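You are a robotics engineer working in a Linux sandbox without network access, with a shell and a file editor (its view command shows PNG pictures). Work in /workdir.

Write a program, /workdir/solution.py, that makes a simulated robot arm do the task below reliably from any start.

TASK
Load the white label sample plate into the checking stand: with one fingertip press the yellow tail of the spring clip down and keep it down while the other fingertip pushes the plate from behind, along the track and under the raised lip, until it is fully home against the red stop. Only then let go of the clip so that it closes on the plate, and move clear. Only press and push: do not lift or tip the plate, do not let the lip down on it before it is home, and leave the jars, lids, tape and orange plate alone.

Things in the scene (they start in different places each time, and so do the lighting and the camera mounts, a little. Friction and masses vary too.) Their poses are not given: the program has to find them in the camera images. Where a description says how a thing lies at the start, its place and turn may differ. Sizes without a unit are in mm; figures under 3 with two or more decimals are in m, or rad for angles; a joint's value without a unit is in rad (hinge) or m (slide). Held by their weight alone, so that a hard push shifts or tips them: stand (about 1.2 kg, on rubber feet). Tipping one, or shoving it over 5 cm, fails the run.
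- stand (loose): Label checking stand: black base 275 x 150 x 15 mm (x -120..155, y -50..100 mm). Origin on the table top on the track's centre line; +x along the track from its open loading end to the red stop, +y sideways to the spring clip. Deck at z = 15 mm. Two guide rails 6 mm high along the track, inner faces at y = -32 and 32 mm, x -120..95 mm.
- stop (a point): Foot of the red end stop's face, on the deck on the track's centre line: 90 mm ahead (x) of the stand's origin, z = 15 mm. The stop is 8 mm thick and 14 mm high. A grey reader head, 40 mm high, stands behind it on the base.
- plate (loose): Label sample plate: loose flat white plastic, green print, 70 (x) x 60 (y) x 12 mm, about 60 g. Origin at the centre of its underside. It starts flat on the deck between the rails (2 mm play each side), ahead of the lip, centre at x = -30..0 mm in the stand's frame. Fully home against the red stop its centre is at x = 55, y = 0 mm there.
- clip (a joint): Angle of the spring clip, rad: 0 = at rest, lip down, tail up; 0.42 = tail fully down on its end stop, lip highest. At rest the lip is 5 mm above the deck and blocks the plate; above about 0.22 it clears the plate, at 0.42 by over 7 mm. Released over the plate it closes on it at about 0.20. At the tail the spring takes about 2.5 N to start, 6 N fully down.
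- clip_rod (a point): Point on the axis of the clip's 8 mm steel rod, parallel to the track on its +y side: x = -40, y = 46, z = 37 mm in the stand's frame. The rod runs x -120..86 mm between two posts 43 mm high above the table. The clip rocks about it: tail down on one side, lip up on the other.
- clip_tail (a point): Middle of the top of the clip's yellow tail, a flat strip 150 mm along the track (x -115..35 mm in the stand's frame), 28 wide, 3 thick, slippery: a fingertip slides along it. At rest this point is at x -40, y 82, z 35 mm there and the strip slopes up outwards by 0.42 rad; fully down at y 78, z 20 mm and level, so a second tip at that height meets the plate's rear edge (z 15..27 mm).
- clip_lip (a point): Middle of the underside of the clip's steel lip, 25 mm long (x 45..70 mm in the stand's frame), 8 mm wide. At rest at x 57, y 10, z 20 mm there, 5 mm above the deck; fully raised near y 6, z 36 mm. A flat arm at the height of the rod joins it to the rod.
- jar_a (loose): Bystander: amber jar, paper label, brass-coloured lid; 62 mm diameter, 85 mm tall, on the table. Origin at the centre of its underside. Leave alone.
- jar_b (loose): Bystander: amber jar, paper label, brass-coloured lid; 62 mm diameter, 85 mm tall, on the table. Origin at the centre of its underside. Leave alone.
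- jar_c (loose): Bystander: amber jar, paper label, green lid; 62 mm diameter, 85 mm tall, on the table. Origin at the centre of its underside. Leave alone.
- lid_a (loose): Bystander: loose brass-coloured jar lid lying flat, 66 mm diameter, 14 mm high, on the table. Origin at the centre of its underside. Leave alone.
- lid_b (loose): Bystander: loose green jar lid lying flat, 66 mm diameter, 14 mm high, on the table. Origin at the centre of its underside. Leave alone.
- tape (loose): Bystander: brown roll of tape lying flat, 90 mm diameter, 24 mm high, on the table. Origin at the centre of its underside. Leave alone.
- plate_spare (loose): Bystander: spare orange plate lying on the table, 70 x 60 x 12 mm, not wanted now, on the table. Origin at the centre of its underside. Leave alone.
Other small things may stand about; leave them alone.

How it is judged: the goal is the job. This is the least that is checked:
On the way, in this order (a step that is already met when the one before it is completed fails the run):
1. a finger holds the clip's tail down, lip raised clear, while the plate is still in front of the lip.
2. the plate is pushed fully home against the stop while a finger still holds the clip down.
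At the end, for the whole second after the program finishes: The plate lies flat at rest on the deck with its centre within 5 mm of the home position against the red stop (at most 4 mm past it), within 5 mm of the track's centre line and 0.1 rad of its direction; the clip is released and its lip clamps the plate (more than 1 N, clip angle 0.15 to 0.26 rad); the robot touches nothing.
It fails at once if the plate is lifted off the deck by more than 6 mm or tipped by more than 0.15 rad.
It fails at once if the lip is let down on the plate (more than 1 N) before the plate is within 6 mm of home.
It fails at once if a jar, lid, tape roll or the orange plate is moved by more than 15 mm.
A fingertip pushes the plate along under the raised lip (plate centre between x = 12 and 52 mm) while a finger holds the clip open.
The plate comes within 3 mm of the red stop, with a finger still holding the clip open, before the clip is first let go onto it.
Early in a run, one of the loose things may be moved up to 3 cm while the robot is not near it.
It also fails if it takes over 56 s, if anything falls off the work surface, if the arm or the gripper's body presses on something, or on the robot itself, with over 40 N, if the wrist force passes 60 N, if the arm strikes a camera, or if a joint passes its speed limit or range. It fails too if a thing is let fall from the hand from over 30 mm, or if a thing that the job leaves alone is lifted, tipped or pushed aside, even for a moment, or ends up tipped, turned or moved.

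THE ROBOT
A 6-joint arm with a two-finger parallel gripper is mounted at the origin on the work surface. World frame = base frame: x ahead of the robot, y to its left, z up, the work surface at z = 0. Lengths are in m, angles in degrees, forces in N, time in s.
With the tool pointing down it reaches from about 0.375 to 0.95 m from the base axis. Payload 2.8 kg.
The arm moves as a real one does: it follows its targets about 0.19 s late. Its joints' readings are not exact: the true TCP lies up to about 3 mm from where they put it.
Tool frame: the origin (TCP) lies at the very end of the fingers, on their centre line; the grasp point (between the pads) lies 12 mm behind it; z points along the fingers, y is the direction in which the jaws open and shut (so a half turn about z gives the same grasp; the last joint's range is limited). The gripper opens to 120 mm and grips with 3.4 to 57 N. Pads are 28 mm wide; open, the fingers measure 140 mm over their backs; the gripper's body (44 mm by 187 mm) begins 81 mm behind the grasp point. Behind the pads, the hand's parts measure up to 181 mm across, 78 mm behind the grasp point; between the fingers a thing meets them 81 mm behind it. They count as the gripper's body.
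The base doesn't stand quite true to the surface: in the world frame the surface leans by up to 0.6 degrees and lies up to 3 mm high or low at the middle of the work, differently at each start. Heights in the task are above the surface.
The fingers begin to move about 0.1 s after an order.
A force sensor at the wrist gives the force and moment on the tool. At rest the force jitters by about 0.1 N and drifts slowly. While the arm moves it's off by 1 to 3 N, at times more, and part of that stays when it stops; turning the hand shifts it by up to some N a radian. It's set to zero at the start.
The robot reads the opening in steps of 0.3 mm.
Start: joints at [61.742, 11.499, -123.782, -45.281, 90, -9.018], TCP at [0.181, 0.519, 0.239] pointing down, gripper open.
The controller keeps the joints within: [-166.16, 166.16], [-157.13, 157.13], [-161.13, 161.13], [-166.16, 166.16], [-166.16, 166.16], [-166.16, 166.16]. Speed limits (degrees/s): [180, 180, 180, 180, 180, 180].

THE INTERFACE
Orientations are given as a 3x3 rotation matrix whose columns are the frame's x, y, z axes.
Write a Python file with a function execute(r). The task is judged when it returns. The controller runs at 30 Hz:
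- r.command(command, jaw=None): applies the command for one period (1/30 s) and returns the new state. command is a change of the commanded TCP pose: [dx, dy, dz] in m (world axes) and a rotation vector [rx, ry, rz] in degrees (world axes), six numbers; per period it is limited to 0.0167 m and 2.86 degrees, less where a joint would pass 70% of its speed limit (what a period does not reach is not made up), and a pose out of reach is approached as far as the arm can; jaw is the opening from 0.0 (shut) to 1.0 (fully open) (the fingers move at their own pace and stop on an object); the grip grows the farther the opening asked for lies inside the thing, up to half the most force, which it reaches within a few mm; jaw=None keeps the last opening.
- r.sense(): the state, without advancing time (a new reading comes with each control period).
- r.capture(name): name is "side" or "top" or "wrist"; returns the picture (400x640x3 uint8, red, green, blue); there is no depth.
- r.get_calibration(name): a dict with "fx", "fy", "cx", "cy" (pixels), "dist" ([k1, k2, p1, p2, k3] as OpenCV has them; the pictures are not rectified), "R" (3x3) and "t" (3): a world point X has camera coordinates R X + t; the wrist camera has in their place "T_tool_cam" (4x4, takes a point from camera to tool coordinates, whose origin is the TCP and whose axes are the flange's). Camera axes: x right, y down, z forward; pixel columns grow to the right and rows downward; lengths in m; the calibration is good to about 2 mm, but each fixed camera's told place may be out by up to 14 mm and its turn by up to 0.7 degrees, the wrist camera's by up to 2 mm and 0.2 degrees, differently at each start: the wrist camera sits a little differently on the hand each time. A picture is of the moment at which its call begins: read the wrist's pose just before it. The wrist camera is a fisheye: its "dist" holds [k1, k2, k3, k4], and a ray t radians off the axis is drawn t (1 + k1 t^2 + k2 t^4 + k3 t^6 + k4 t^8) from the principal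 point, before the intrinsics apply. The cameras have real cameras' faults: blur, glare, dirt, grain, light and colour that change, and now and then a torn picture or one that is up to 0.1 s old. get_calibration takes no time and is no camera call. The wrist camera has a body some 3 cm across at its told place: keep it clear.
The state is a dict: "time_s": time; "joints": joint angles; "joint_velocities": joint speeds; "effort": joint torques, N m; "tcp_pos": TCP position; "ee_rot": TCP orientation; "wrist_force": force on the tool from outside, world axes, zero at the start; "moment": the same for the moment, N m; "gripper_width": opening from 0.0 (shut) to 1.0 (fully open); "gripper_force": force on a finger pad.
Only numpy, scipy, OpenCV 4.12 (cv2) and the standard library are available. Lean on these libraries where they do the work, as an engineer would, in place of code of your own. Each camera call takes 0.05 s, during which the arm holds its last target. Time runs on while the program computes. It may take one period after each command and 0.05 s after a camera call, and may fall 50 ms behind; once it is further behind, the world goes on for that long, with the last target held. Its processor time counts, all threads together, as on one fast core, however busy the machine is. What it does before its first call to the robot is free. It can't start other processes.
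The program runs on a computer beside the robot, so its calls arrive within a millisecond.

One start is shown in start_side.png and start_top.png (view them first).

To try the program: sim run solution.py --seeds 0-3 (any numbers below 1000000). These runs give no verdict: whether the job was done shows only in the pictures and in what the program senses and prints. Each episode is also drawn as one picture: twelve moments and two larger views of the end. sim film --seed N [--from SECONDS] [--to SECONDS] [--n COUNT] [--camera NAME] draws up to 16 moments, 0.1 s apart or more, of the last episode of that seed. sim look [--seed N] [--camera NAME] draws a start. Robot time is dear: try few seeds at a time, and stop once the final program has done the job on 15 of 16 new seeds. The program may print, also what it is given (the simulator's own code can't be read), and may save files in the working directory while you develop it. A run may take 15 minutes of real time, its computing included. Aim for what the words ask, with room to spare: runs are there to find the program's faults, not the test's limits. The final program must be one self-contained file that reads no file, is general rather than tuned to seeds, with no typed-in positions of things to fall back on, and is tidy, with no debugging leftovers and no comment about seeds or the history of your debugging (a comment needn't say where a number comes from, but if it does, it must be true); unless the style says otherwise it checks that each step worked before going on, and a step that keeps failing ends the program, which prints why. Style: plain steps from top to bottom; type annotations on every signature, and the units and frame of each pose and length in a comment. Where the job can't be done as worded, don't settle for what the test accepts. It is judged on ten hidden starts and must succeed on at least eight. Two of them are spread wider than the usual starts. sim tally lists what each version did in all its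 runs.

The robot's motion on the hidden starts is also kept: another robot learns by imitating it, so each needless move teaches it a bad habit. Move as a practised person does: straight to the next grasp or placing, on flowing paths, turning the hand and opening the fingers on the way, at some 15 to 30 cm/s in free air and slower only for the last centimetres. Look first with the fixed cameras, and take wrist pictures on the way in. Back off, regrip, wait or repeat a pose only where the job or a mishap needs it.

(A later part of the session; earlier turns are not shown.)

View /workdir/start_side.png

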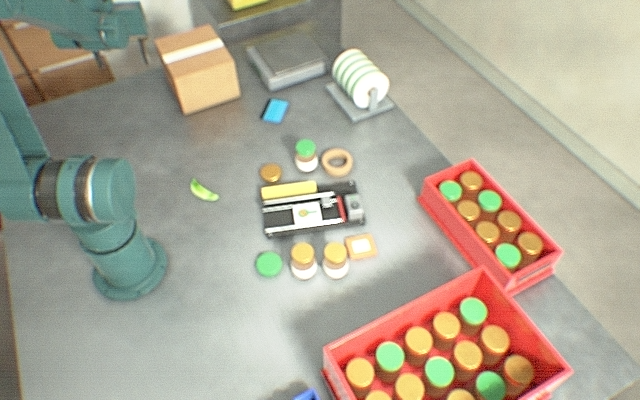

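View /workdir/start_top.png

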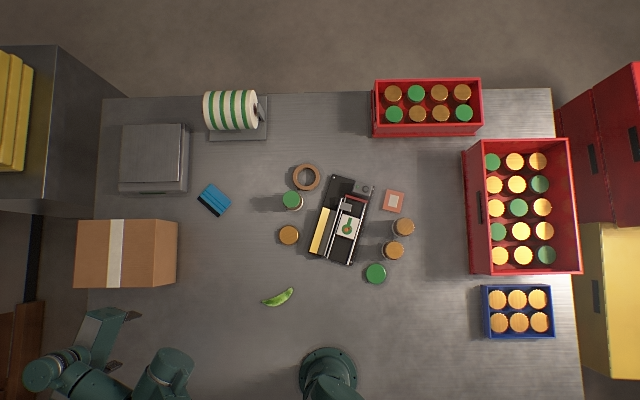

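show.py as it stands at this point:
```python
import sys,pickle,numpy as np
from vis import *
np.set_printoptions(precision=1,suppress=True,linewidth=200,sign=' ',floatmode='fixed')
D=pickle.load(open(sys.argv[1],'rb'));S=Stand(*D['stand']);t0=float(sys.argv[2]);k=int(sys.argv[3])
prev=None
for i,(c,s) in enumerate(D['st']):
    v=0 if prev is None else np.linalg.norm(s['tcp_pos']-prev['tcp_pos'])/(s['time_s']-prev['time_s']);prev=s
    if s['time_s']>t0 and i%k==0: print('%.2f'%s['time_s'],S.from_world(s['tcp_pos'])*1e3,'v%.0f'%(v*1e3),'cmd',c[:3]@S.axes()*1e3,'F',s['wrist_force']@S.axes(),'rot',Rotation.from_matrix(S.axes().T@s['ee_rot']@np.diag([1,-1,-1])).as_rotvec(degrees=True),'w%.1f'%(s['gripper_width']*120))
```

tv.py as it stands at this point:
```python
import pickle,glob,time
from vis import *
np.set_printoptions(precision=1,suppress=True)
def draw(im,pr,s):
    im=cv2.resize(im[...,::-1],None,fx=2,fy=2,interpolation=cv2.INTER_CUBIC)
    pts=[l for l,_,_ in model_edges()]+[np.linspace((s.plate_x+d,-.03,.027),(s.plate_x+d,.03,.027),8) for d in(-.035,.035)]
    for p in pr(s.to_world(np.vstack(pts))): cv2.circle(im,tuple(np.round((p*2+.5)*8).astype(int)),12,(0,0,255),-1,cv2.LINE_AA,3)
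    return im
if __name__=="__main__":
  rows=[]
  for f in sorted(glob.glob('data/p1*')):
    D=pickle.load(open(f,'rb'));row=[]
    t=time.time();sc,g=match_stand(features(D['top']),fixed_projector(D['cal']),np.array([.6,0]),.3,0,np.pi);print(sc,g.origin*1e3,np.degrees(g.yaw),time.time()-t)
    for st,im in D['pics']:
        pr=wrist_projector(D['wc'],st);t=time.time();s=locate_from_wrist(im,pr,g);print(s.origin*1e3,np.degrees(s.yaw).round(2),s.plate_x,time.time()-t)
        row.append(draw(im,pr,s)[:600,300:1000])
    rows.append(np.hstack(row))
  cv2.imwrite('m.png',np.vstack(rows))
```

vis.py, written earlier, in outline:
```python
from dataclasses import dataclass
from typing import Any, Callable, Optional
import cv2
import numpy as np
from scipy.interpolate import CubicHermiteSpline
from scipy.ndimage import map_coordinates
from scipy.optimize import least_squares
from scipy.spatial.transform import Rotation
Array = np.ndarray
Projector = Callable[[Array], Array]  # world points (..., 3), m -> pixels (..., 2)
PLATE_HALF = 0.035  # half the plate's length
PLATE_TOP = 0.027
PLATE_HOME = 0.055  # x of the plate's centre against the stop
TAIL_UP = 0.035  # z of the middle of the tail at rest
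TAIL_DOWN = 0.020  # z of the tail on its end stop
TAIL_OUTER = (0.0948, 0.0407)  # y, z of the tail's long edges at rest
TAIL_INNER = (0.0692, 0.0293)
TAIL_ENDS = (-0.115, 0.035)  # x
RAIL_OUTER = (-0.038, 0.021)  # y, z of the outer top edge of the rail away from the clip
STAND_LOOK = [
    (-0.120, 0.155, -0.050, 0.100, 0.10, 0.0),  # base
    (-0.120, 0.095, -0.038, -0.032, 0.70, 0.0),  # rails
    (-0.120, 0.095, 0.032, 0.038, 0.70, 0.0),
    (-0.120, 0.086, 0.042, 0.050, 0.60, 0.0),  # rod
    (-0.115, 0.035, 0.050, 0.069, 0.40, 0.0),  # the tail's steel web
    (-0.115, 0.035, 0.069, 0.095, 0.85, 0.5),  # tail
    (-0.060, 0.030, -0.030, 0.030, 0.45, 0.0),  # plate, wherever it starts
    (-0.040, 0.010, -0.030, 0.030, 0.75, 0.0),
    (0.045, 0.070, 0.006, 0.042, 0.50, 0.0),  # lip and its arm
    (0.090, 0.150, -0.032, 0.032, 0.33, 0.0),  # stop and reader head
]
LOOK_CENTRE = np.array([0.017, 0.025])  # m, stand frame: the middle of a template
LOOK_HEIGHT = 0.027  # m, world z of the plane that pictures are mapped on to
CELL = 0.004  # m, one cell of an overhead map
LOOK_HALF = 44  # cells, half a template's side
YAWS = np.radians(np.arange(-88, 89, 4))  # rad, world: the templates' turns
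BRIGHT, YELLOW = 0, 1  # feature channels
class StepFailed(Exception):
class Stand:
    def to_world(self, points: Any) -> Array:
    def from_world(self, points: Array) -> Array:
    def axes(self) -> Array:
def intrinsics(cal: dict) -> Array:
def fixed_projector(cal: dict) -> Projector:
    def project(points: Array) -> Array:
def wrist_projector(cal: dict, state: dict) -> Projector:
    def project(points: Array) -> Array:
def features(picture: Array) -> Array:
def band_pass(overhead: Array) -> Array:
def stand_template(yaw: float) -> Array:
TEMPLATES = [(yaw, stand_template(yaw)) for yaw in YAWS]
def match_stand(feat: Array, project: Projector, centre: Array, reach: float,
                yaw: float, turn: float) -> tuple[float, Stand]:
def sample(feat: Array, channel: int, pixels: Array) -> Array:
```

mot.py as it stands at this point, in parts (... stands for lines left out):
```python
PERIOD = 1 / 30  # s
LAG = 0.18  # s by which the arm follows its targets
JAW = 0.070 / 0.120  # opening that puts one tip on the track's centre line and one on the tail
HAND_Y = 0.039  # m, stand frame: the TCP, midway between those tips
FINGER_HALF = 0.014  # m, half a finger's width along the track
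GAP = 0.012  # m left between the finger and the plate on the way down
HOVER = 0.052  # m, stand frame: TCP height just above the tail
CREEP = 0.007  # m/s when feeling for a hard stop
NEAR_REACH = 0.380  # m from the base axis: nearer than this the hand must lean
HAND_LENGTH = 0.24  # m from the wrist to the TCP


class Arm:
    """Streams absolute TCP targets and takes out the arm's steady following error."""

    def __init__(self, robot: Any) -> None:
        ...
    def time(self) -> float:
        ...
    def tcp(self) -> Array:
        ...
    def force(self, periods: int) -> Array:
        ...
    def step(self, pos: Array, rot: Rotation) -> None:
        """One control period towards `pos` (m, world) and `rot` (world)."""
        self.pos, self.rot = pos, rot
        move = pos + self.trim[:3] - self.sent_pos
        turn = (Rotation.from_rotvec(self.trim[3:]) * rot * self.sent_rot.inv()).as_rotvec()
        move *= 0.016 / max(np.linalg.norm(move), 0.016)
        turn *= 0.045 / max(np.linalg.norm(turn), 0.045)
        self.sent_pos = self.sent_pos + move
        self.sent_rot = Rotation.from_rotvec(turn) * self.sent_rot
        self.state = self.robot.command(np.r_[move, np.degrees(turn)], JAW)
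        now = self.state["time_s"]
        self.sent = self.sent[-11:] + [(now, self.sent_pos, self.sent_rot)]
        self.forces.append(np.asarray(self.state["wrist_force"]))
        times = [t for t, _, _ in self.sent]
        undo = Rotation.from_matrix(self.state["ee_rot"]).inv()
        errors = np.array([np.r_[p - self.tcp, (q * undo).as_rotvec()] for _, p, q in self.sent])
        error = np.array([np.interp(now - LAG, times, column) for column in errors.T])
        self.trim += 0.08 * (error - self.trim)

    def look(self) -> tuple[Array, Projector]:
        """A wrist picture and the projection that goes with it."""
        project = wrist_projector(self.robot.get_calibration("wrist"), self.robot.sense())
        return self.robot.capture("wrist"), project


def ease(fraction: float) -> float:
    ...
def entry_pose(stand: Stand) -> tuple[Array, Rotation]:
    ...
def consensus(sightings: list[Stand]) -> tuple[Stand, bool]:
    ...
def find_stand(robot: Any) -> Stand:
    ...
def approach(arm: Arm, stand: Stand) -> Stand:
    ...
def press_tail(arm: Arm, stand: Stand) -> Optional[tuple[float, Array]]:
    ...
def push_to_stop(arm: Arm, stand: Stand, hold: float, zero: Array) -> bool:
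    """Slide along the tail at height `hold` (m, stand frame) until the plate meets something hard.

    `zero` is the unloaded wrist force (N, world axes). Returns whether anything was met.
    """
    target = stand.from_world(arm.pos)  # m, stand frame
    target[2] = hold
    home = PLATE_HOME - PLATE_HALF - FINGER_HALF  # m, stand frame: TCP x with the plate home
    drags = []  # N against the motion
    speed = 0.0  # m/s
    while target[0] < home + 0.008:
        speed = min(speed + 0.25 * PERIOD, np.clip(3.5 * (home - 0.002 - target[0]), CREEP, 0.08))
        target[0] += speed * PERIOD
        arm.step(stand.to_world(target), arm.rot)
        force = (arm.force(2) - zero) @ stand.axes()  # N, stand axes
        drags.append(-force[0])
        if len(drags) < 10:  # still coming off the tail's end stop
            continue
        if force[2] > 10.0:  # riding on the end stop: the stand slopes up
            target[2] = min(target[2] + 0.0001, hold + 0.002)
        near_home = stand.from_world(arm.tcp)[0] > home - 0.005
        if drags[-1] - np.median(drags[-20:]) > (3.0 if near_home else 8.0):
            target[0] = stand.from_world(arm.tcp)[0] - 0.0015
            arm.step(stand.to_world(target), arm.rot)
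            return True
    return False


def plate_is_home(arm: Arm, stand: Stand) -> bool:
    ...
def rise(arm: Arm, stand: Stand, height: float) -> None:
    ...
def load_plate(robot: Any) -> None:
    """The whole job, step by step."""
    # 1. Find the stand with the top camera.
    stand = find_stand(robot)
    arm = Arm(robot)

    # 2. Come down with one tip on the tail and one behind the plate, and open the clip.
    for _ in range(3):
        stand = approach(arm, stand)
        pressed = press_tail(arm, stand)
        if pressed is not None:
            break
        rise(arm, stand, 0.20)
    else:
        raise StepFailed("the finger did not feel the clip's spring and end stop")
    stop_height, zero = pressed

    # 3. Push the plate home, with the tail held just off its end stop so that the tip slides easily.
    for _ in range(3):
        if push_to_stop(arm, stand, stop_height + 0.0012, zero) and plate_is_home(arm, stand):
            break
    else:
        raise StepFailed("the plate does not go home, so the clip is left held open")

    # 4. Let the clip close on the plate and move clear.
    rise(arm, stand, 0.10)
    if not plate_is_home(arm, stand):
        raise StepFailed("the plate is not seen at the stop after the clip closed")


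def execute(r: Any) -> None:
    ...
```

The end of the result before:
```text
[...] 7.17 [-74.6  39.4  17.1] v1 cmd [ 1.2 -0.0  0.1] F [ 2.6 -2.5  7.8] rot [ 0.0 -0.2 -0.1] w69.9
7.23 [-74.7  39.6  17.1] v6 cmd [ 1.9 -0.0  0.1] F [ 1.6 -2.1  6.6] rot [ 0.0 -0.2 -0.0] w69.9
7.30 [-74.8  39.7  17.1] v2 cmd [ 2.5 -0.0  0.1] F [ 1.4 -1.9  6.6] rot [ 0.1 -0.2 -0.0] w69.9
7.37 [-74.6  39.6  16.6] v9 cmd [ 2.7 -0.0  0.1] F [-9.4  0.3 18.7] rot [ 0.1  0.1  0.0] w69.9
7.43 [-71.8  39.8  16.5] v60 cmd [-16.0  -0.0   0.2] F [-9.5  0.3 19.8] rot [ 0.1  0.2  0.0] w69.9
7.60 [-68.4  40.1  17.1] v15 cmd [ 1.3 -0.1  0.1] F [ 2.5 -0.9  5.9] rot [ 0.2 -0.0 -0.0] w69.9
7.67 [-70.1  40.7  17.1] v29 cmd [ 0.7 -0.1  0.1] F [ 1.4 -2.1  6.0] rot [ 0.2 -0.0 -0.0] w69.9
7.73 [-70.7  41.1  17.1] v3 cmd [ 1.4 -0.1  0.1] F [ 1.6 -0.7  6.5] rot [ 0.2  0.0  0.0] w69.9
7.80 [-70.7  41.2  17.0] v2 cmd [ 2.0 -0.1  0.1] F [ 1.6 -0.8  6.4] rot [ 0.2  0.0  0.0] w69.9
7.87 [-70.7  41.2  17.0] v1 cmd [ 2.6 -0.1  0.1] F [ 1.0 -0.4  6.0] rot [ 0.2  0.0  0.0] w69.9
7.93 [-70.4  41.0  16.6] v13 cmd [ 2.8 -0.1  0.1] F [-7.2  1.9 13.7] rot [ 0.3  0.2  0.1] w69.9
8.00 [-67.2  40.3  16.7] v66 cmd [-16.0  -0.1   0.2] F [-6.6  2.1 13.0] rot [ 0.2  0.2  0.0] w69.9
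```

```bash
cd /workdir; cat > jt.py <<'E'
import pickle,sys,numpy as np
from scipy.spatial.transform import Rotation as R
np.set_printoptions(precision=2,suppress=True,linewidth=200,floatmode='fixed',sign=' ')
D=pickle.load(open(sys.argv[1],'rb'))
L1,L2,L3,L4,H,OFF=.41934,.36902,.20003,.24003,.32983,.08605
def ik(p,rot):
    z=rot.as_matrix()[:,2]; w=p-L4*z
    j1=np.arctan2(w[1],w[0])-np.arcsin(OFF/np.hypot(w[0],w[1]))
    e=np.array([np.cos(j1),np.sin(j1),0]); r=w@e
    c=np.arctan2(-z[2],z@e)
    r-=L3*np.sin(c); h=w[2]-H-L3*np.cos(c)
    k=np.arccos((r*r+h*h-L1*L1-L2*L2)/(2*L1*L2)); a=np.arctan2(r,h)-np.arctan2(L2*np.sin(k),L1+L2*np.cos(k))
    return np.degrees([j1,a,-k,c-a-k])
s0=D['st'][0][1]; print(ik(s0['tcp_pos'],R.from_matrix(s0['ee_rot'])),s0['joints'])
p=np.array([.181,.519,.239]); rot=R.from_euler('ZYX',[70.76,0,180],degrees=True)
T=[];Q=[]
for c,s in D['st']:
    p=p+c[:3]; rot=R.from_rotvec(c[3:],degrees=True)*rot; T.append(s['time_s']);Q.append(ik(p,rot))
Q=np.array(Q)
for i,(c,s) in enumerate(D['st']):
    qd=np.array([np.interp(T[i]-.15,T,Q[:,k]) for k in range(4)])
    if i%(2 if T[i]>float(sys.argv[2]) else 5)==0: print('%.2f'%T[i],'cmd',Q[i],'q',s['joints'][:4],'err',s['joints'][:4]-qd,'vel',s['joint_velocities'][:4],'Fz %.1f'%s['wrist_force'][2])
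E
python3 jt.py $(ls -t data/run*|head -1) 5.9
```

```text
[  61.77   11.77 -124.17  -45.02] [  61.75   11.78 -124.16  -45.02   90.00   -9.02]
0.22 cmd [  61.77   11.40 -123.81  -45.21] q [  61.75   11.78 -124.16  -45.02] err [-0.02  0.38 -0.35  0.19] vel [ 0.07 -0.52  0.76 -0.72] Fz 0.3
0.38 cmd [  61.27   10.99 -124.37  -45.35] q [  61.75   11.77 -124.15  -45.02] err [-0.01  0.38 -0.33  0.19] vel [-0.09 -0.43  0.58 -0.61] Fz 0.6
0.55 cmd [  59.83    9.82 -125.95  -45.75] q [  61.31   11.33 -124.41  -45.17] err [ 0.14  0.44  0.08  0.21] vel [-5.84 -6.35 -5.47 -3.65] Fz 1.7
0.72 cmd [  57.52    8.10 -128.30  -46.25] q [  59.82   10.01 -125.97  -45.69] err [ 0.18  0.34  0.19  0.11] vel [-11.55  -9.44 -11.88  -3.37] Fz -1.0
0.88 cmd [  54.32    5.93 -131.12  -46.78] q [  57.48    8.22 -128.26  -46.26] err [ 0.24  0.33  0.31  0.05] vel [-16.62 -11.89 -15.39  -3.28] Fz 0.6
1.05 cmd [  50.22    3.45 -134.15  -47.24] q [  54.30    6.06 -131.02  -46.79] err [ 0.35  0.37  0.40  0.04] vel [-21.63 -13.81 -17.45  -3.03] Fz 2.3
1.22 cmd [  45.21    0.84 -137.11  -47.57] q [  50.26    3.61 -134.00  -47.25] err [ 0.50  0.42  0.45  0.03] vel [-26.91 -15.33 -17.73  -2.46] Fz -0.0
1.38 cmd [  39.36   -1.64 -139.73  -47.72] q [  45.32    1.02 -136.92  -47.58] err [ 0.65  0.44  0.46  0.01] vel [-32.23 -15.38 -16.96  -1.60] Fz 1.5
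1.55 cmd [  32.84   -3.72 -141.81  -47.76] q [  39.54   -1.45 -139.54  -47.76] err [ 0.81  0.42  0.43 -0.03] vel [-36.84 -14.02 -14.30  -0.62] Fz 0.9
1.72 cmd [  25.93   -5.12 -143.16  -47.79] q [  33.11   -3.53 -141.62  -47.83] err [ 0.95  0.36  0.35 -0.07] vel [-40.19 -10.75 -10.44  -0.28] Fz -0.1
1.88 cmd [  18.96   -5.63 -143.71  -47.89] q [  26.27   -4.96 -143.01  -47.88] err [ 1.04  0.25  0.24 -0.09] vel [-41.56  -6.03  -5.99  -0.45] Fz 3.0
2.05 cmd [  12.34   -5.24 -143.49  -48.12] q [  19.37   -5.53 -143.61  -47.99] err [ 1.09  0.10  0.11 -0.08] vel [-40.77  -0.69  -1.10  -0.85] Fz 1.2
2.22 cmd [   6.39   -4.08 -142.57  -48.41] q [  12.78   -5.52 -143.63  -48.22] err [ 1.07 -0.37 -0.21 -0.07] vel [-37.87   0.70  -0.07  -1.79] Fz -1.1
2.38 cmd [   1.31   -2.21 -141.10  -48.84] q [   6.82   -4.60 -143.09  -48.47] err [ 0.98 -0.68 -0.65 -0.03] vel [-33.35   8.37   7.63  -2.47] Fz 1.8
2.55 cmd [  -2.80    0.60 -139.78  -50.35] q [   1.71   -2.75 -141.71  -49.06] err [ 0.85 -0.79 -0.76 -0.11] vel [-27.98  13.91   8.39  -5.90] Fz -0.6
2.72 cmd [  -5.93    4.01 -138.80  -52.78] q [  -2.46   -0.02 -140.42  -50.51] err [ 0.70 -0.95 -0.75  0.05] vel [-22.22  18.57   7.03 -11.45] Fz 1.9
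2.98 cmd [  -9.41   10.15 -138.07  -58.17] q [  -6.99    5.43 -139.02  -54.51] err [ 0.54 -1.15 -0.59  0.46] vel [-13.14  22.11   2.92 -15.95] Fz 0.1
3.20 cmd [ -11.30   15.31 -138.14  -63.37] q [  -9.91   10.51 -138.38  -58.82] err [ 0.56 -1.34 -0.56  0.79] vel [-10.89  20.92   1.26 -19.64] Fz -1.9
3.42 cmd [ -11.83   20.52 -138.83  -69.25] q [ -11.36   15.53 -138.34  -64.15] err [ 0.20 -1.36 -0.02  0.99] vel [ -2.83  22.39   1.06 -29.11] Fz 2.1
3.63 cmd [ -12.01   25.92 -139.46  -75.15] q [ -11.86   20.81 -138.74  -70.10] err [ 0.04 -1.37  0.30  0.99] vel [ -1.57  26.73  -1.81 -30.46] Fz 0.0
3.80 cmd [ -12.05   29.84 -139.72  -79.20] q [ -12.04   25.24 -139.21  -74.75] err [-0.02 -1.09  0.29  0.83] vel [ -0.53  25.33  -1.99 -26.64] Fz 0.7
3.97 cmd [ -12.05   33.23 -139.78  -82.58] q [ -12.09   29.20 -139.45  -78.85] err [-0.05 -1.00  0.28  0.72] vel [ -0.14  22.28  -0.76 -22.40] Fz -1.8
4.13 cmd [ -12.04   35.91 -139.71  -85.16] q [ -12.10   32.62 -139.51  -82.25] err [-0.06 -0.91  0.27  0.62] vel [  0.07  18.52   0.01 -18.06] Fz 0.7
4.30 cmd [ -12.03   37.66 -139.63  -86.81] q [ -12.10   35.42 -139.48  -84.89] err [-0.07 -0.70  0.22  0.48] vel [  0.03  15.13   0.08 -12.97] Fz 0.3
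4.47 cmd [ -12.01   38.81 -139.54  -87.92] q [ -12.10   37.43 -139.47  -86.63] err [-0.08 -0.34  0.15  0.28] vel [ 0.07  9.23  0.09 -8.37] Fz 0.3
4.63 cmd [ -12.00   39.93 -139.39  -88.98] q [ -12.10   38.78 -139.46  -87.89] err [-0.09 -0.15  0.06  0.14] vel [ 0.03  7.37  0.15 -6.61] Fz 0.6
4.80 cmd [ -11.99   41.04 -139.19  -90.01] q [ -12.10   39.95 -139.45  -88.97] err [-0.10 -0.08 -0.08  0.11] vel [ 0.03  6.95  0.08 -6.20] Fz 1.0
4.97 cmd [ -11.98   42.14 -138.94  -90.99] q [ -12.10   41.07 -139.43  -90.05] err [-0.11 -0.08 -0.26  0.06] vel [ 0.02  6.30  0.82 -6.24] Fz 3.2
5.13 cmd [ -11.96   42.85 -138.75  -91.61] q [ -12.11   42.14 -139.05  -90.96] err [-0.13 -0.09 -0.13  0.11] vel [ 0.12  5.54  2.29 -4.78] Fz 4.0
5.30 cmd [ -11.96   43.25 -138.68  -91.96] q [ -12.02   42.86 -138.77  -91.60] err [-0.06 -0.04 -0.03  0.05] vel [ 0.44  3.26  0.96 -2.89] Fz 4.6
5.47 cmd [ -11.98   43.48 -138.66  -92.17] q [ -11.98   43.29 -138.65  -91.98] err [-0.01  0.01  0.03 -0.00] vel [-0.02  1.78  0.77 -1.66] Fz 5.1
5.63 cmd [ -12.01   43.71 -138.64  -92.36] q [ -11.98   43.55 -138.59  -92.24] err [ 0.01  0.04  0.06 -0.05] vel [ 0.11  1.41  0.40 -1.21] Fz 5.4
5.80 cmd [ -12.03   43.94 -138.62  -92.54] q [ -11.98   43.78 -138.55  -92.47] err [ 0.03  0.04  0.09 -0.09] vel [ 0.16  1.35  0.16 -1.26] Fz 5.7
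5.93 cmd [ -12.04   44.13 -138.61  -92.68] q [ -11.98   43.96 -138.52  -92.64] err [ 0.04  0.03  0.10 -0.12] vel [ 0.16  1.36  0.28 -1.38] Fz 5.9
6.00 cmd [ -12.05   44.23 -138.60  -92.74] q [ -11.99   44.04 -138.51  -92.72] err [ 0.05  0.03  0.11 -0.13] vel [-0.16  1.50  0.28 -1.25] Fz 6.5
6.07 cmd [ -12.06   44.32 -138.59  -92.81] q [ -11.98   44.14 -138.49  -92.80] err [ 0.06  0.03  0.12 -0.14] vel [ 0.31  1.46  0.26 -1.42] Fz 6.5
6.13 cmd [ -12.07   44.42 -138.59  -92.88] q [ -11.99   44.23 -138.47  -92.89] err [ 0.07  0.02  0.13 -0.16] vel [-0.11  1.45  0.36 -1.44] Fz 6.5
6.20 cmd [ -12.08   44.52 -138.58  -92.95] q [ -11.98   44.32 -138.46  -92.96] err [ 0.08  0.02  0.14 -0.17] vel [ 0.26  1.41  0.05 -1.41] Fz 6.6
6.27 cmd [ -12.09   44.61 -138.57  -93.01] q [ -11.98   44.42 -138.44  -93.04] err [ 0.09  0.02  0.14 -0.18] vel [-0.17  1.46  0.31 -1.28] Fz 6.9
6.33 cmd [ -12.10   44.71 -138.56  -93.08] q [ -11.98   44.51 -138.42  -93.12] err [ 0.09  0.01  0.16 -0.19] vel [-0.12  1.31  0.11 -0.81] Fz 6.8
6.40 cmd [ -12.10   44.81 -138.55  -93.15] q [ -11.98   44.60 -138.41  -93.19] err [ 0.11  0.01  0.16 -0.20] vel [-0.08  1.41  0.18 -1.21] Fz 7.2
6.47 cmd [ -12.11   44.91 -138.54  -93.21] q [ -11.98   44.69 -138.40  -93.29] err [ 0.12  0.00  0.16 -0.22] vel [ 0.04  1.00 -0.12 -1.84] Fz 9.7
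6.53 cmd [ -12.11   44.26 -138.62  -92.63] q [ -11.98   44.76 -138.41  -93.41] err [ 0.13 -0.03  0.14 -0.28] vel [-0.14  1.16 -0.06 -1.81] Fz 13.7
6.60 cmd [ -12.03   44.25 -138.42  -92.39] q [ -11.98   44.77 -138.41  -93.44] err [ 0.13 -0.11  0.13 -0.24] vel [ 0.13 -0.43 -0.02  0.36] Fz 14.7
6.67 cmd [ -11.89   44.25 -138.06  -92.00] q [ -11.98   44.78 -138.41  -93.45] err [ 0.13  0.17  0.17 -0.51] vel [-0.38 -0.09 -0.15  0.07] Fz 15.5
6.73 cmd [ -11.68   44.23 -137.53  -91.41] q [ -11.97   44.78 -138.37  -93.35] err [ 0.08  0.52  0.12 -0.89] vel [ 0.08 -0.38  1.39  3.89] Fz 19.5
6.80 cmd [ -11.41   44.13 -136.84  -90.62] q [ -11.92   44.74 -138.22  -93.00] err [ 0.01  0.48 -0.06 -0.89] vel [ 1.69 -0.78  2.78  6.56] Fz 29.7
6.87 cmd [ -12.10   44.13 -138.55  -92.34] q [ -11.78   44.66 -137.87  -92.49] err [-0.04  0.42 -0.20 -0.92] vel [ 3.12 -0.75  8.55  9.32] Fz 29.2
7.03 cmd [ -12.01   44.10 -138.34  -92.09] q [ -11.64   44.62 -137.52  -92.24] err [ 0.45  0.49  1.03  0.09] vel [-0.46 -0.34 -1.08 -1.88] Fz 13.9
7.10 cmd [ -11.93   44.03 -138.14  -91.81] q [ -11.67   44.64 -137.59  -92.41] err [ 0.42  0.51  0.93 -0.10] vel [ 0.54 -0.12 -0.35 -0.82] Fz 9.5
7.17 cmd [ -11.80   43.97 -137.81  -91.40] q [ -11.66   44.63 -137.60  -92.40] err [ 0.38  0.51  0.82 -0.21] vel [-0.45 -0.14 -0.09  0.22] Fz 7.8
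7.23 cmd [ -11.59   43.92 -137.29  -90.80] q [ -11.65   44.60 -137.62  -92.37] err [ 0.29  0.55  0.56 -0.50] vel [ 0.28 -0.44 -0.67  0.14] Fz 6.6
7.30 cmd [ -11.31   43.87 -136.56  -90.01] q [ -11.66   44.56 -137.62  -92.28] err [ 0.18  0.58  0.29 -0.77] vel [ 0.01 -0.98  1.70  5.13] Fz 6.6
7.37 cmd [ -11.01   43.84 -135.77  -89.19] q [ -11.59   44.49 -137.41  -91.74] err [ 0.05  0.55  0.02 -0.78] vel [ 1.94 -1.54  3.83  9.64] Fz 18.7
7.43 cmd [ -11.78   43.82 -137.76  -91.19] q [ -11.41   44.41 -136.95  -91.10] err [-0.03  0.53 -0.20 -0.88] vel [ 3.60 -0.37 10.06 10.41] Fz 19.8
7.60 cmd [ -11.77   43.83 -137.74  -91.21] q [ -11.26   44.39 -136.60  -90.89] err [ 0.53  0.57  1.18  0.32] vel [-0.18 -0.56 -3.76 -4.95] Fz 5.9
7.67 cmd [ -11.69   43.80 -137.52  -90.97] q [ -11.29   44.40 -136.87  -91.18] err [ 0.54  0.56  0.99  0.15] vel [ 0.28  0.21 -3.15 -2.18] Fz 6.0
7.73 cmd [ -11.57   43.77 -137.16  -90.60] q [ -11.28   44.39 -136.97  -91.24] err [ 0.53  0.55  0.86  0.08] vel [-0.08  0.01  0.26  0.62] Fz 6.5
7.80 cmd [ -11.37   43.75 -136.62  -90.05] q [ -11.28   44.40 -136.97  -91.23] err [ 0.43  0.59  0.60 -0.21] vel [ 0.05 -0.18  0.02  0.32] Fz 6.4
7.87 cmd [ -11.10   43.73 -135.88  -89.30] q [ -11.28   44.39 -136.96  -91.22] err [ 0.32  0.61  0.30 -0.52] vel [-0.04 -0.35  0.44  1.17] Fz 6.0
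7.93 cmd [ -10.81   43.73 -135.07  -88.51] q [ -11.26   44.35 -136.80  -90.83] err [ 0.16  0.59 -0.03 -0.63] vel [ 0.34 -0.98  4.12  7.74] Fz 13.7
8.00 cmd [ -11.57   43.70 -137.05  -90.50] q [ -11.13   44.31 -136.27  -90.25] err [ 0.05  0.57 -0.19 -0.75] vel [ 3.06 -0.21 10.33 10.04] Fz 13.0
```

```bash
cd /workdir; python3 - <<'E'
s=open('mot.py').read()
s=s.replace("JAW = ","PLAY = 0.004  # m of TCP travel lost in the joints when the arm reverses\nJAW = ",1)
s=s.replace("NEAR_REACH =","TAIL_FRICTION = 0.45  # rough drag of the tip on the tail per newton pressed\nNEAR_REACH =",1)
s=s.replace('''    def look(self)''','''    def reverse(self, direction: Array) -> None:
        """Take up the joints' play before moving back along `direction` (unit vector, world)."""
        self.trim[:3] += PLAY * direction

    def look(self)''')
s=s.replace("0.08 * (error","0.12 * (error")
s=s.replace("    drags = []  # N against the motion","    drags = []  # N against the motion, less the tail's friction")
s=s.replace("drags.append(-force[0])","drags.append(-force[0] - TAIL_FRICTION * force[2])")
s=s.replace("speed + 0.25 * PERIOD","speed + 0.15 * PERIOD")
s=s.replace("""        if force[2] > 10.0:  # riding on the end stop: the stand slopes up
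            target[2] = min(target[2] + 0.0001, hold + 0.002)""","""        if force[2] > 10.0:  # riding on the end stop
            target[2] = min(target[2] + 0.0001, hold + 0.001)""")
s=s.replace("""[0] - 0.0015
""","""[0] - 0.001
            arm.reverse(-stand.axes()[:, 0])
""")
s=s.replace("""    for _ in range(3):
        if push_to_stop(arm, stand, stop_height + 0.0012""","""    arm.reverse(stand.axes()[:, 2])
    for _ in range(3):
        if push_to_stop(arm, stand, stop_height + 0.0015""")
open('mot.py','w').write(s)
E
cat vis.py mot.py harness.py > dev.py; sim run dev.py --seeds 11; python3 show.py $(ls -t data/run*|head -1) 4.2 2
```

```text
seed 11: ran (12.26 s, 0.14 s of it while the program computed)
  peaks (forces smoothed over 0.04 s; joint_speed as a share of its limit): {'wrist_N': 14.72, 'joint_speed': 0.25}
  printed:
      top [463. -58.   0.] -20
      see t=2.59 z=222 (array([477.4, -60. ,   4.4]), -19.59, -25.0)
      see t=2.77 z=212 (array([478.5, -59.9,   2.6]), -18.98, -25.5)
      see t=2.96 z=198 (array([478.4, -59.7,   1.8]), -18.88, -25.5)
      see t=3.14 z=181 (array([478.5, -59.5,   0.8]), -18.72, -25.5)
       press_tail t=6.59 [-85.9  37.   14.8] [0.2 0.6 0.1]
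       push_to_stop t=9.46 [ 7.2 39.  16. ] True
       plate 56.0
       plate 56.0
    The plate is home and the clip is closed on it.
       data/run_478_-59.pkl
seed 11 drawn, picture: /workdir/pics/film_6_11.png
1 run
4.22 [-87.2  37.6  57.0] v63 cmd [ 0.1  0.1 -1.1] F [-0.5  0.7  0.4] rot [-0.0  0.2 -0.2] w69.9
4.29 [-88.1  37.8  53.2] v59 cmd [ 0.1  0.1 -1.1] F [-0.5  0.7 -0.8] rot [ 0.0  0.3 -0.1] w69.9
4.36 [-89.4  38.4  49.6] v58 cmd [ 0.2  0.1 -1.0] F [ 1.0  1.1  0.1] rot [ 0.1  0.4  0.0] w69.9
4.42 [-90.7  39.0  46.4] v52 cmd [ 0.3 -0.0 -0.9] F [ 0.3  0.7  0.1] rot [ 0.1  0.5  0.1] w69.9
4.49 [-90.9  39.7  43.6] v40 cmd [ 0.4 -0.1 -0.9] F [-0.1  0.4  0.6] rot [ 0.1  0.6  0.3] w69.9
4.56 [-90.1  40.3  41.4] v36 cmd [ 0.3 -0.1 -0.9] F [-0.7  0.1  0.4] rot [ 0.1  0.5  0.3] w69.9
4.62 [-89.4  40.6  39.3] v33 cmd [ 0.2 -0.1 -1.0] F [-1.4  0.4  0.6] rot [ 0.1  0.4  0.4] w69.9
4.69 [-88.8  40.8  37.3] v31 cmd [ 0.2 -0.1 -1.0] F [-0.6  0.1  0.4] rot [ 0.1  0.3  0.4] w69.9
4.76 [-88.3  40.9  35.3] v31 cmd [ 0.1 -0.1 -1.0] F [-0.6  0.7  0.4] rot [ 0.1  0.3  0.4] w69.9
4.83 [-88.0  40.9  33.3] v31 cmd [ 0.1 -0.1 -0.9] F [-0.4  0.5  0.4] rot [ 0.1  0.2  0.4] w69.9
4.89 [-87.7  41.0  31.3] v30 cmd [ 0.1 -0.1 -0.7] F [-0.3  0.3  0.8] rot [ 0.1  0.2  0.4] w69.9
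4.96 [-87.5  41.0  29.4] v26 cmd [ 0.1 -0.1 -0.6] F [-0.6 -0.1  3.0] rot [ 0.1  0.1  0.4] w69.9
5.03 [-87.5  40.9  27.9] v24 cmd [ 0.1 -0.1 -0.5] F [-1.5 -1.2  3.5] rot [ 0.1  0.1  0.4] w69.9
5.09 [-87.5  40.8  26.4] v21 cmd [ 0.1 -0.1 -0.4] F [-2.7 -1.2  4.0] rot [ 0.1  0.1  0.4] w69.9
5.16 [-87.5  40.7  25.2] v17 cmd [ 0.1 -0.1 -0.3] F [-2.2 -1.3  4.1] rot [ 0.1  0.1  0.3] w69.9
5.22 [-87.3  40.5  24.3] v13 cmd [ 0.1 -0.1 -0.2] F [-2.2 -1.0  4.1] rot [ 0.0  0.1  0.3] w69.9
5.29 [-87.1  40.5  23.6] v10 cmd [ 0.0 -0.1 -0.2] F [-2.0 -1.3  4.4] rot [ 0.0  0.0  0.2] w69.9
5.36 [-86.9  40.3  23.0] v10 cmd [ 0.0 -0.1 -0.2] F [-2.1 -0.3  4.1] rot [ 0.1  0.0  0.1] w69.9
5.42 [-86.5  40.1  22.6] v9 cmd [-0.0 -0.1 -0.2] F [-1.6  0.4  4.7] rot [ 0.1 -0.0  0.1] w69.9
5.49 [-86.2  39.7  22.2] v11 cmd [-0.0 -0.1 -0.2] F [-1.1  1.0  3.9] rot [ 0.1 -0.0 -0.0] w69.9
5.56 [-85.9  39.1  21.8] v10 cmd [-0.1 -0.0 -0.2] F [-1.0  1.2  4.5] rot [ 0.1 -0.1 -0.1] w69.9
5.62 [-85.8  38.8  21.3] v9 cmd [-0.1  0.0 -0.2] F [-1.0  1.1  4.3] rot [ 0.0 -0.1 -0.1] w69.9
5.69 [-85.8  38.5  20.8] v8 cmd [-0.1  0.0 -0.2] F [-0.5  1.0  4.0] rot [ 0.0 -0.1 -0.1] w69.9
5.76 [-85.8  38.4  20.4] v7 cmd [-0.0  0.0 -0.2] F [-0.1  0.9  4.4] rot [-0.0 -0.1 -0.2] w69.9
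5.83 [-85.8  38.2  19.9] v7 cmd [-0.0  0.1 -0.2] F [ 0.1  1.1  4.5] rot [-0.0 -0.1 -0.2] w69.9
5.89 [-85.9  38.1  19.5] v7 cmd [-0.0  0.1 -0.2] F [ 0.6  1.1  5.0] rot [-0.1 -0.1 -0.2] w69.9
5.96 [-85.9  37.9  19.0] v7 cmd [-0.0  0.1 -0.2] F [ 0.8  0.8  5.0] rot [-0.1 -0.1 -0.2] w69.9
6.03 [-85.9  37.8  18.5] v8 cmd [-0.0  0.1 -0.2] F [ 1.0  0.3  5.1] rot [-0.1 -0.1 -0.2] w69.9
6.09 [-85.9  37.6  18.1] v7 cmd [-0.0  0.1 -0.2] F [ 1.0 -0.2  6.0] rot [-0.2 -0.1 -0.2] w69.9
6.16 [-85.9  37.4  17.7] v7 cmd [-0.0  0.1 -0.2] F [ 1.1 -0.7  6.1] rot [-0.2 -0.1 -0.2] w69.9
6.22 [-85.9  37.3  17.2] v7 cmd [-0.0  0.1 -0.2] F [ 0.9 -1.2  6.1] rot [-0.2 -0.1 -0.2] w69.9
6.29 [-85.9  37.1  16.8] v7 cmd [-0.0  0.1 -0.2] F [ 0.5 -2.0  6.9] rot [-0.3 -0.1 -0.2] w69.9
6.36 [-85.9  36.9  16.4] v7 cmd [-0.0  0.2 -0.2] F [ 0.5 -2.9  7.5] rot [-0.3 -0.1 -0.2] w69.9
6.42 [-85.8  36.7  15.9] v8 cmd [-0.0  0.2 -0.3] F [ 0.2 -3.2  7.7] rot [-0.3 -0.1 -0.2] w69.9
6.49 [-85.9  36.8  15.4] v8 cmd [-0.0  0.1 -0.3] F [-0.4 -3.2  7.8] rot [-0.3 -0.1 -0.2] w69.9
6.56 [-85.9  37.0  15.0] v11 cmd [-0.0  0.2 -0.3] F [ 0.0 -2.2  8.4] rot [-0.3 -0.1 -0.2] w69.9
6.62 [-85.9  36.9  14.7] v3 cmd [ 0.1  0.1  7.0] F [-1.8 -2.9 11.6] rot [-0.3 -0.1 -0.2] w69.9
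6.69 [-85.9  36.9  14.7] v2 cmd [ 0.5  0.1 -0.5] F [-1.9 -3.3 11.8] rot [-0.3 -0.1 -0.2] w69.9
6.76 [-85.9  37.2  15.3] v16 cmd [ 0.8  0.2 -0.5] F [-2.0 -1.3  7.1] rot [-0.2 -0.1 -0.2] w69.9
6.83 [-85.8  37.6  16.0] v7 cmd [ 1.1  0.1  0.0] F [-1.5 -1.4  7.0] rot [-0.2 -0.0 -0.2] w69.9
6.89 [-85.8  37.6  15.9] v6 cmd [ 1.5  0.1  0.2] F [-2.2 -2.5  7.7] rot [-0.2  0.1 -0.1] w69.9
6.96 [-84.8  38.2  15.5] v22 cmd [ 2.0  0.1  0.1] F [-1.8 -1.3  6.8] rot [-0.1  0.2 -0.1] w69.9
7.03 [-82.8  39.1  15.5] v37 cmd [ 2.3 -0.0  0.0] F [-3.3 -0.4  6.4] rot [ 0.0  0.3  0.0] w69.9
7.09 [-79.9  39.6  15.5] v48 cmd [ 2.6 -0.1  0.1] F [-3.2 -0.3  6.4] rot [ 0.1  0.3  0.1] w69.9
7.16 [-76.1  40.2  15.5] v59 cmd [ 2.8 -0.1  0.1] F [-3.8  0.1  5.9] rot [ 0.1  0.3  0.1] w69.9
7.22 [-71.8  40.6  15.5] v66 cmd [ 2.8 -0.1  0.1] F [-3.4  0.5  5.6] rot [ 0.1  0.2  0.2] w69.9
7.29 [-66.6  40.6  15.6] v79 cmd [ 2.8 -0.1  0.1] F [-2.7 -0.1  5.6] rot [ 0.1  0.2  0.2] w69.9
7.36 [-61.4  40.5  15.6] v79 cmd [ 2.8 -0.1  0.0] F [-3.1  0.8  3.9] rot [ 0.1  0.2  0.2] w69.9
7.42 [-56.0  40.4  15.6] v80 cmd [ 2.8 -0.1  0.0] F [-3.5  0.1  4.8] rot [ 0.1  0.1  0.1] w69.9
7.49 [-50.5  40.3  15.7] v82 cmd [ 2.8 -0.1  0.0] F [-3.8  0.6  5.6] rot [ 0.1  0.1  0.1] w69.9
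7.56 [-45.0  40.1  15.7] v83 cmd [ 2.8 -0.1  0.0] F [-3.2  0.0  5.4] rot [ 0.1  0.1  0.1] w69.9
7.62 [-39.5  40.0  15.7] v82 cmd [ 2.8 -0.1  0.0] F [-3.6  0.1  5.7] rot [ 0.1  0.1  0.1] w69.9
7.69 [-34.0  39.9  15.7] v82 cmd [ 2.7 -0.1  0.0] F [-3.4  1.0  6.9] rot [ 0.1  0.1  0.1] w69.9
7.76 [-28.6  39.8  15.7] v82 cmd [ 2.4 -0.1  0.0] F [-3.1 -0.0  6.9] rot [ 0.1  0.1  0.0] w69.9
7.83 [-23.1  39.8  15.8] v80 cmd [ 1.9 -0.1  0.0] F [-2.2  0.3  6.2] rot [ 0.1  0.1  0.0] w69.9
7.89 [-18.0  39.7  15.8] v74 cmd [ 1.5 -0.1  0.0] F [-3.5 -0.4  5.2] rot [ 0.1  0.0  0.0] w69.9
7.96 [-13.6  39.7  15.9] v63 cmd [ 1.2 -0.0  0.0] F [-3.6  1.2  5.3] rot [ 0.1  0.0  0.0] w69.9
8.03 [-10.1  39.6  15.9] v51 cmd [ 1.0 -0.0  0.0] F [-2.8 -0.3  5.5] rot [ 0.1  0.0  0.0] w69.9
8.09 [-7.1 39.6 15.9] v41 cmd [ 0.8 -0.0  0.0] F [-3.3  0.1  5.9] rot [ 0.1  0.0  0.0] w69.9
8.16 [-4.7 39.6 15.9] v34 cmd [ 0.6 -0.0  0.0] F [-1.9  0.6  5.3] rot [ 0.1  0.0  0.0] w69.9
8.22 [-2.8 39.6 15.9] v27 cmd [ 0.5 -0.0  0.0] F [-2.5  0.3  6.0] rot [ 0.1  0.0  0.0] w69.9
8.29 [-1.3 39.5 15.9] v21 cmd [ 0.4 -0.0  0.0] F [-2.1  0.3  5.7] rot [ 0.1  0.1  0.0] w69.9
8.36 [-0.1 39.4 15.9] v17 cmd [ 0.3 -0.0  0.0] F [-2.7 -0.1  5.5] rot [ 0.1  0.0  0.0] w69.9
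8.43 [  0.9  39.3  16.0] v13 cmd [ 0.2 -0.0  0.0] F [-3.1  0.6  5.7] rot [ 0.1  0.0  0.0] w69.9
8.49 [  1.6  39.3  16.0] v10 cmd [ 0.2 -0.0  0.0] F [-2.4  0.4  5.4] rot [ 0.1  0.0  0.0] w69.9
8.56 [  2.2  39.2  16.0] v9 cmd [ 0.2 -0.0  0.0] F [-2.7  0.2  5.4] rot [ 0.0  0.0  0.0] w69.9
8.62 [  2.8  39.2  16.1] v9 cmd [ 0.2 -0.0  0.0] F [-2.8  0.3  5.7] rot [ 0.0  0.0  0.0] w69.9
8.69 [  3.3  39.1  16.1] v7 cmd [ 0.2 -0.0  0.0] F [-2.8  0.6  5.7] rot [ 0.0  0.0  0.0] w69.9
8.76 [  3.7  39.1  16.1] v7 cmd [ 0.2 -0.0  0.0] F [-3.1  0.4  5.5] rot [ 0.0  0.0  0.0] w69.9
8.82 [  4.2  39.1  16.1] v6 cmd [ 0.2 -0.0  0.0] F [-2.8  0.2  5.7] rot [ 0.0  0.0  0.0] w69.9
8.89 [  4.7  39.0  16.2] v7 cmd [ 0.2 -0.0  0.0] F [-2.9  0.2  5.7] rot [ 0.0  0.0  0.0] w69.9
8.96 [  5.1  39.0  16.1] v6 cmd [ 0.2 -0.0  0.0] F [-3.0  0.0  5.4] rot [ 0.0  0.0  0.0] w69.9
9.03 [  5.5  39.0  16.2] v7 cmd [ 0.2  0.0  0.0] F [-2.9 -0.1  5.6] rot [-0.0  0.0  0.0] w69.9
9.09 [  6.0  38.9  16.1] v6 cmd [ 0.2  0.0  0.0] F [-3.0  0.2  5.6] rot [-0.0  0.0 -0.0] w69.9
9.16 [  6.1  38.9  16.0] v2 cmd [ 0.2  0.0  0.0] F [-4.2 -0.1  6.9] rot [-0.0  0.0 -0.0] w69.9
9.22 [  6.6  39.0  16.1] v10 cmd [ 0.3  0.0  0.0] F [-3.4 -0.1  6.6] rot [-0.0  0.0 -0.0] w69.9
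9.29 [  6.9  39.0  16.1] v1 cmd [ 0.3 -0.0  0.0] F [-5.5  0.6  8.1] rot [-0.0  0.1 -0.0] w69.9
9.36 [  7.0  39.0  16.0] v1 cmd [ 0.3 -0.0  0.0] F [-7.7  0.5 10.4] rot [-0.0  0.1 -0.0] w69.9
9.43 [  7.0  39.0  16.0] v1 cmd [ 0.3  0.0  0.1] F [-10.1   0.6  12.9] rot [-0.0  0.1 -0.1] w69.9
9.54 [  7.7  39.0  16.1] v6 cmd [ 0.5 -0.0  0.0] F [-5.5  0.5  8.0] rot [-0.0  0.1 -0.1] w69.9
9.61 [  7.7  39.0  16.1] v2 cmd [ 0.1 -0.0  0.0] F [-2.6  0.8  5.7] rot [ 0.0  0.1 -0.1] w69.9
9.68 [  7.7  39.2  16.5] v8 cmd [-0.9 -0.0  0.2] F [-0.2  1.7  4.4] rot [ 0.1 -0.0 -0.1] w69.9
9.74 [  7.5  39.2  17.0] v9 cmd [-0.7 -0.0  0.5] F [ 0.4  2.1  4.1] rot [ 0.1 -0.1 -0.0] w69.9
9.81 [  6.8  39.0  18.3] v24 cmd [-0.2  0.0  0.6] F [ 1.7  0.8  5.0] rot [ 0.0 -0.2  0.0] w69.9
9.88 [  5.5  38.6  19.6] v29 cmd [-0.1  0.0  0.8] F [ 1.2  0.6  4.8] rot [ 0.0 -0.3  0.0] w69.9
9.94 [  4.7  38.6  21.3] v29 cmd [-0.1  0.0  1.0] F [ 0.5  0.8  4.8] rot [ 0.0 -0.3  0.0] w69.9
10.01 [  4.1  37.9  23.1] v33 cmd [-0.1  0.0  1.2] F [-0.3  0.4  0.3] rot [-0.1 -0.4  0.1] w69.9
10.07 [  3.4  38.0  24.9] v30 cmd [-0.0  0.1  1.5] F [ 0.0  0.8  1.1] rot [-0.1 -0.3  0.1] w69.9
10.14 [  3.1  37.8  27.0] v32 cmd [ 0.0  0.1  2.6] F [ 0.2  0.9  0.7] rot [-0.1 -0.2  0.1] w69.9
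10.21 [  2.8  37.9  29.7] v45 cmd [ 0.0  0.1  3.6] F [ 0.3  0.1 -0.8] rot [-0.1 -0.1  0.1] w69.9
10.28 [  2.6  37.8  33.8] v67 cmd [ 0.0  0.1  4.2] F [ 0.9 -0.2  0.5] rot [-0.1 -0.1  0.1] w69.9
10.34 [  2.6  37.8  39.5] v93 cmd [ 0.0  0.1  4.5] F [-0.1  0.1 -0.3] rot [-0.1 -0.0  0.1] w69.9
10.41 [  2.9  37.8  46.7] v112 cmd [ 0.0  0.1  4.5] F [-0.4  0.1  0.8] rot [-0.1 -0.0  0.1] w69.9
10.47 [  3.1  37.9  54.8] v125 cmd [-0.0  0.1  4.4] F [-0.2  1.5  0.1] rot [-0.1 -0.1  0.1] w69.9
10.54 [  3.2  38.0  63.4] v131 cmd [-0.0  0.1  3.9] F [ 1.4  0.9 -0.4] rot [-0.1 -0.1  0.1] w69.9
10.61 [  3.4  38.2  72.1] v130 cmd [-0.0  0.1  3.1] F [-0.6  0.6  0.5] rot [-0.1 -0.1  0.1] w69.9
10.68 [  3.5  38.2  80.4] v123 cmd [-0.0  0.1  2.1] F [-0.6  1.3  2.1] rot [-0.0 -0.1  0.1] w69.9
10.74 [  3.6  38.3  87.8] v105 cmd [-0.0  0.0  0.8] F [ 0.2  0.3  0.1] rot [-0.0 -0.2  0.1] w69.9
10.81 [  3.7  38.5  93.5] v80 cmd [-0.1  0.0  0.1] F [-0.8  0.6  0.6] rot [ 0.0 -0.2  0.0] w69.9
10.88 [  3.3  38.8  96.8] v41 cmd [-0.0  0.0  0.1] F [-0.4  0.3  1.0] rot [ 0.1 -0.1 -0.0] w69.9
```

View /workdir/pics/film_6_11.png

```bash
cd /workdir; sim film --seed 11 --from 4.5 --to 10.5 --n 12 --camera wrist; cat > cal.py <<'E'
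from tv import *
import vis
for f in sorted(glob.glob('data/run*')):
    D=pickle.load(open(f,'rb'));S=Stand(*D['stand'])
    for n,st,im in D['pics']:
        if n!='wrist' or st['time_s']>4.5: continue
        pr=wrist_projector(D['cal_wrist'],st);s=locate_from_wrist(im,pr,S);ft=features(im)
        if s is None: continue
        o=np.arange(-.003,.003,.00005);out=[]
        E=model_edges()+[(np.linspace((s.plate_x+d,-.024,.027),(s.plate_x+d,.024,.027),8),np.array([np.sign(d),0,0]),0) for d in(-.035,.035)]
        for l,ow,ch in E:
            v=sample(ft,ch,pr(s.to_world(l[:,None]+o[:,None]*ow)));g=-np.gradient(np.nanmean(v,0));g=np.maximum(g-.5*g.max(),0);out.append((g*o).sum()/g.sum()*1e3)
        print(f,round(st['tcp_pos'][2],3),s.origin*1e3,np.round(out,2).tolist())
E
python3 cal.py
```

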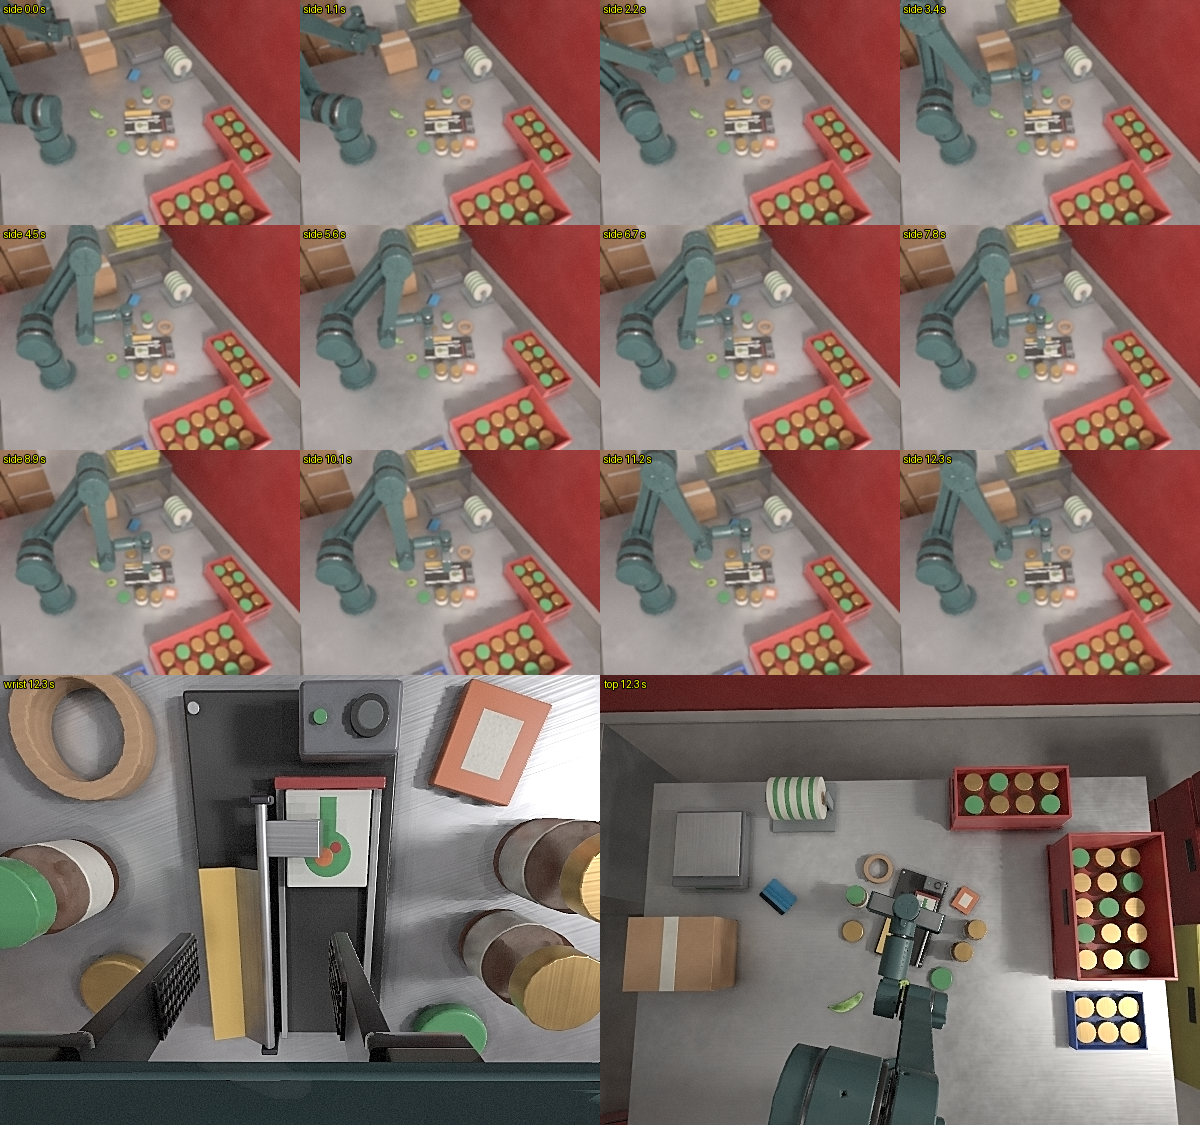

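```text
picture: /workdir/pics/part_0_11.png
data/run_478_-59.pkl 0.222 [476.9 -60.1   4.7] [-0.2, -0.28, -0.25, nan, -0.2, -0.18, -0.41]
data/run_478_-59.pkl 0.212 [478.4 -59.9   2.6] [-0.38, -0.71, -0.02, nan, 0.26, -0.04, 0.01]
data/run_478_-59.pkl 0.198 [478.5 -59.7   1.6] [-0.46, -0.83, -0.1, 0.03, 0.19, -0.07, -0.03]
data/run_478_-59.pkl 0.181 [478.5 -59.5   0.9] [-0.5, -0.89, -0.16, -0.09, 0.16, 0.01, -0.11]
data/run_571_-26.pkl 0.225 [571.9 -26.    4.7] [-0.04, -0.13, -0.3, -0.38, 0.39, 0.29, -0.6]
data/run_571_-26.pkl 0.215 [571.7 -26.2   4.3] [-0.12, -0.25, -0.38, -0.09, 0.33, 0.24, -0.41]
data/run_571_-26.pkl 0.199 [571.8 -26.6   3.5] [-0.26, -0.56, -0.21, -0.11, 0.19, -0.07, 0.06]
data/run_571_-26.pkl 0.18 [571.6 -26.6   2.6] [-0.35, -0.72, -0.04, -0.06, 0.2, 0.16, -0.12]
data/run_571_-26.pkl 0.161 [571.6 -26.5   3. ] [-0.5, -0.69, -0.19, 0.03, 0.06, 0.16, -0.08]
/workdir/cal.py:12: RuntimeWarning: Mean of empty slice
  v=sample(ft,ch,pr(s.to_world(l[:,None]+o[:,None]*ow)));g=-np.gradient(np.nanmean(v,0));g=np.maximum(g-.5*g.max(),0);out.append((g*o).sum()/g.sum()*1e3)
```

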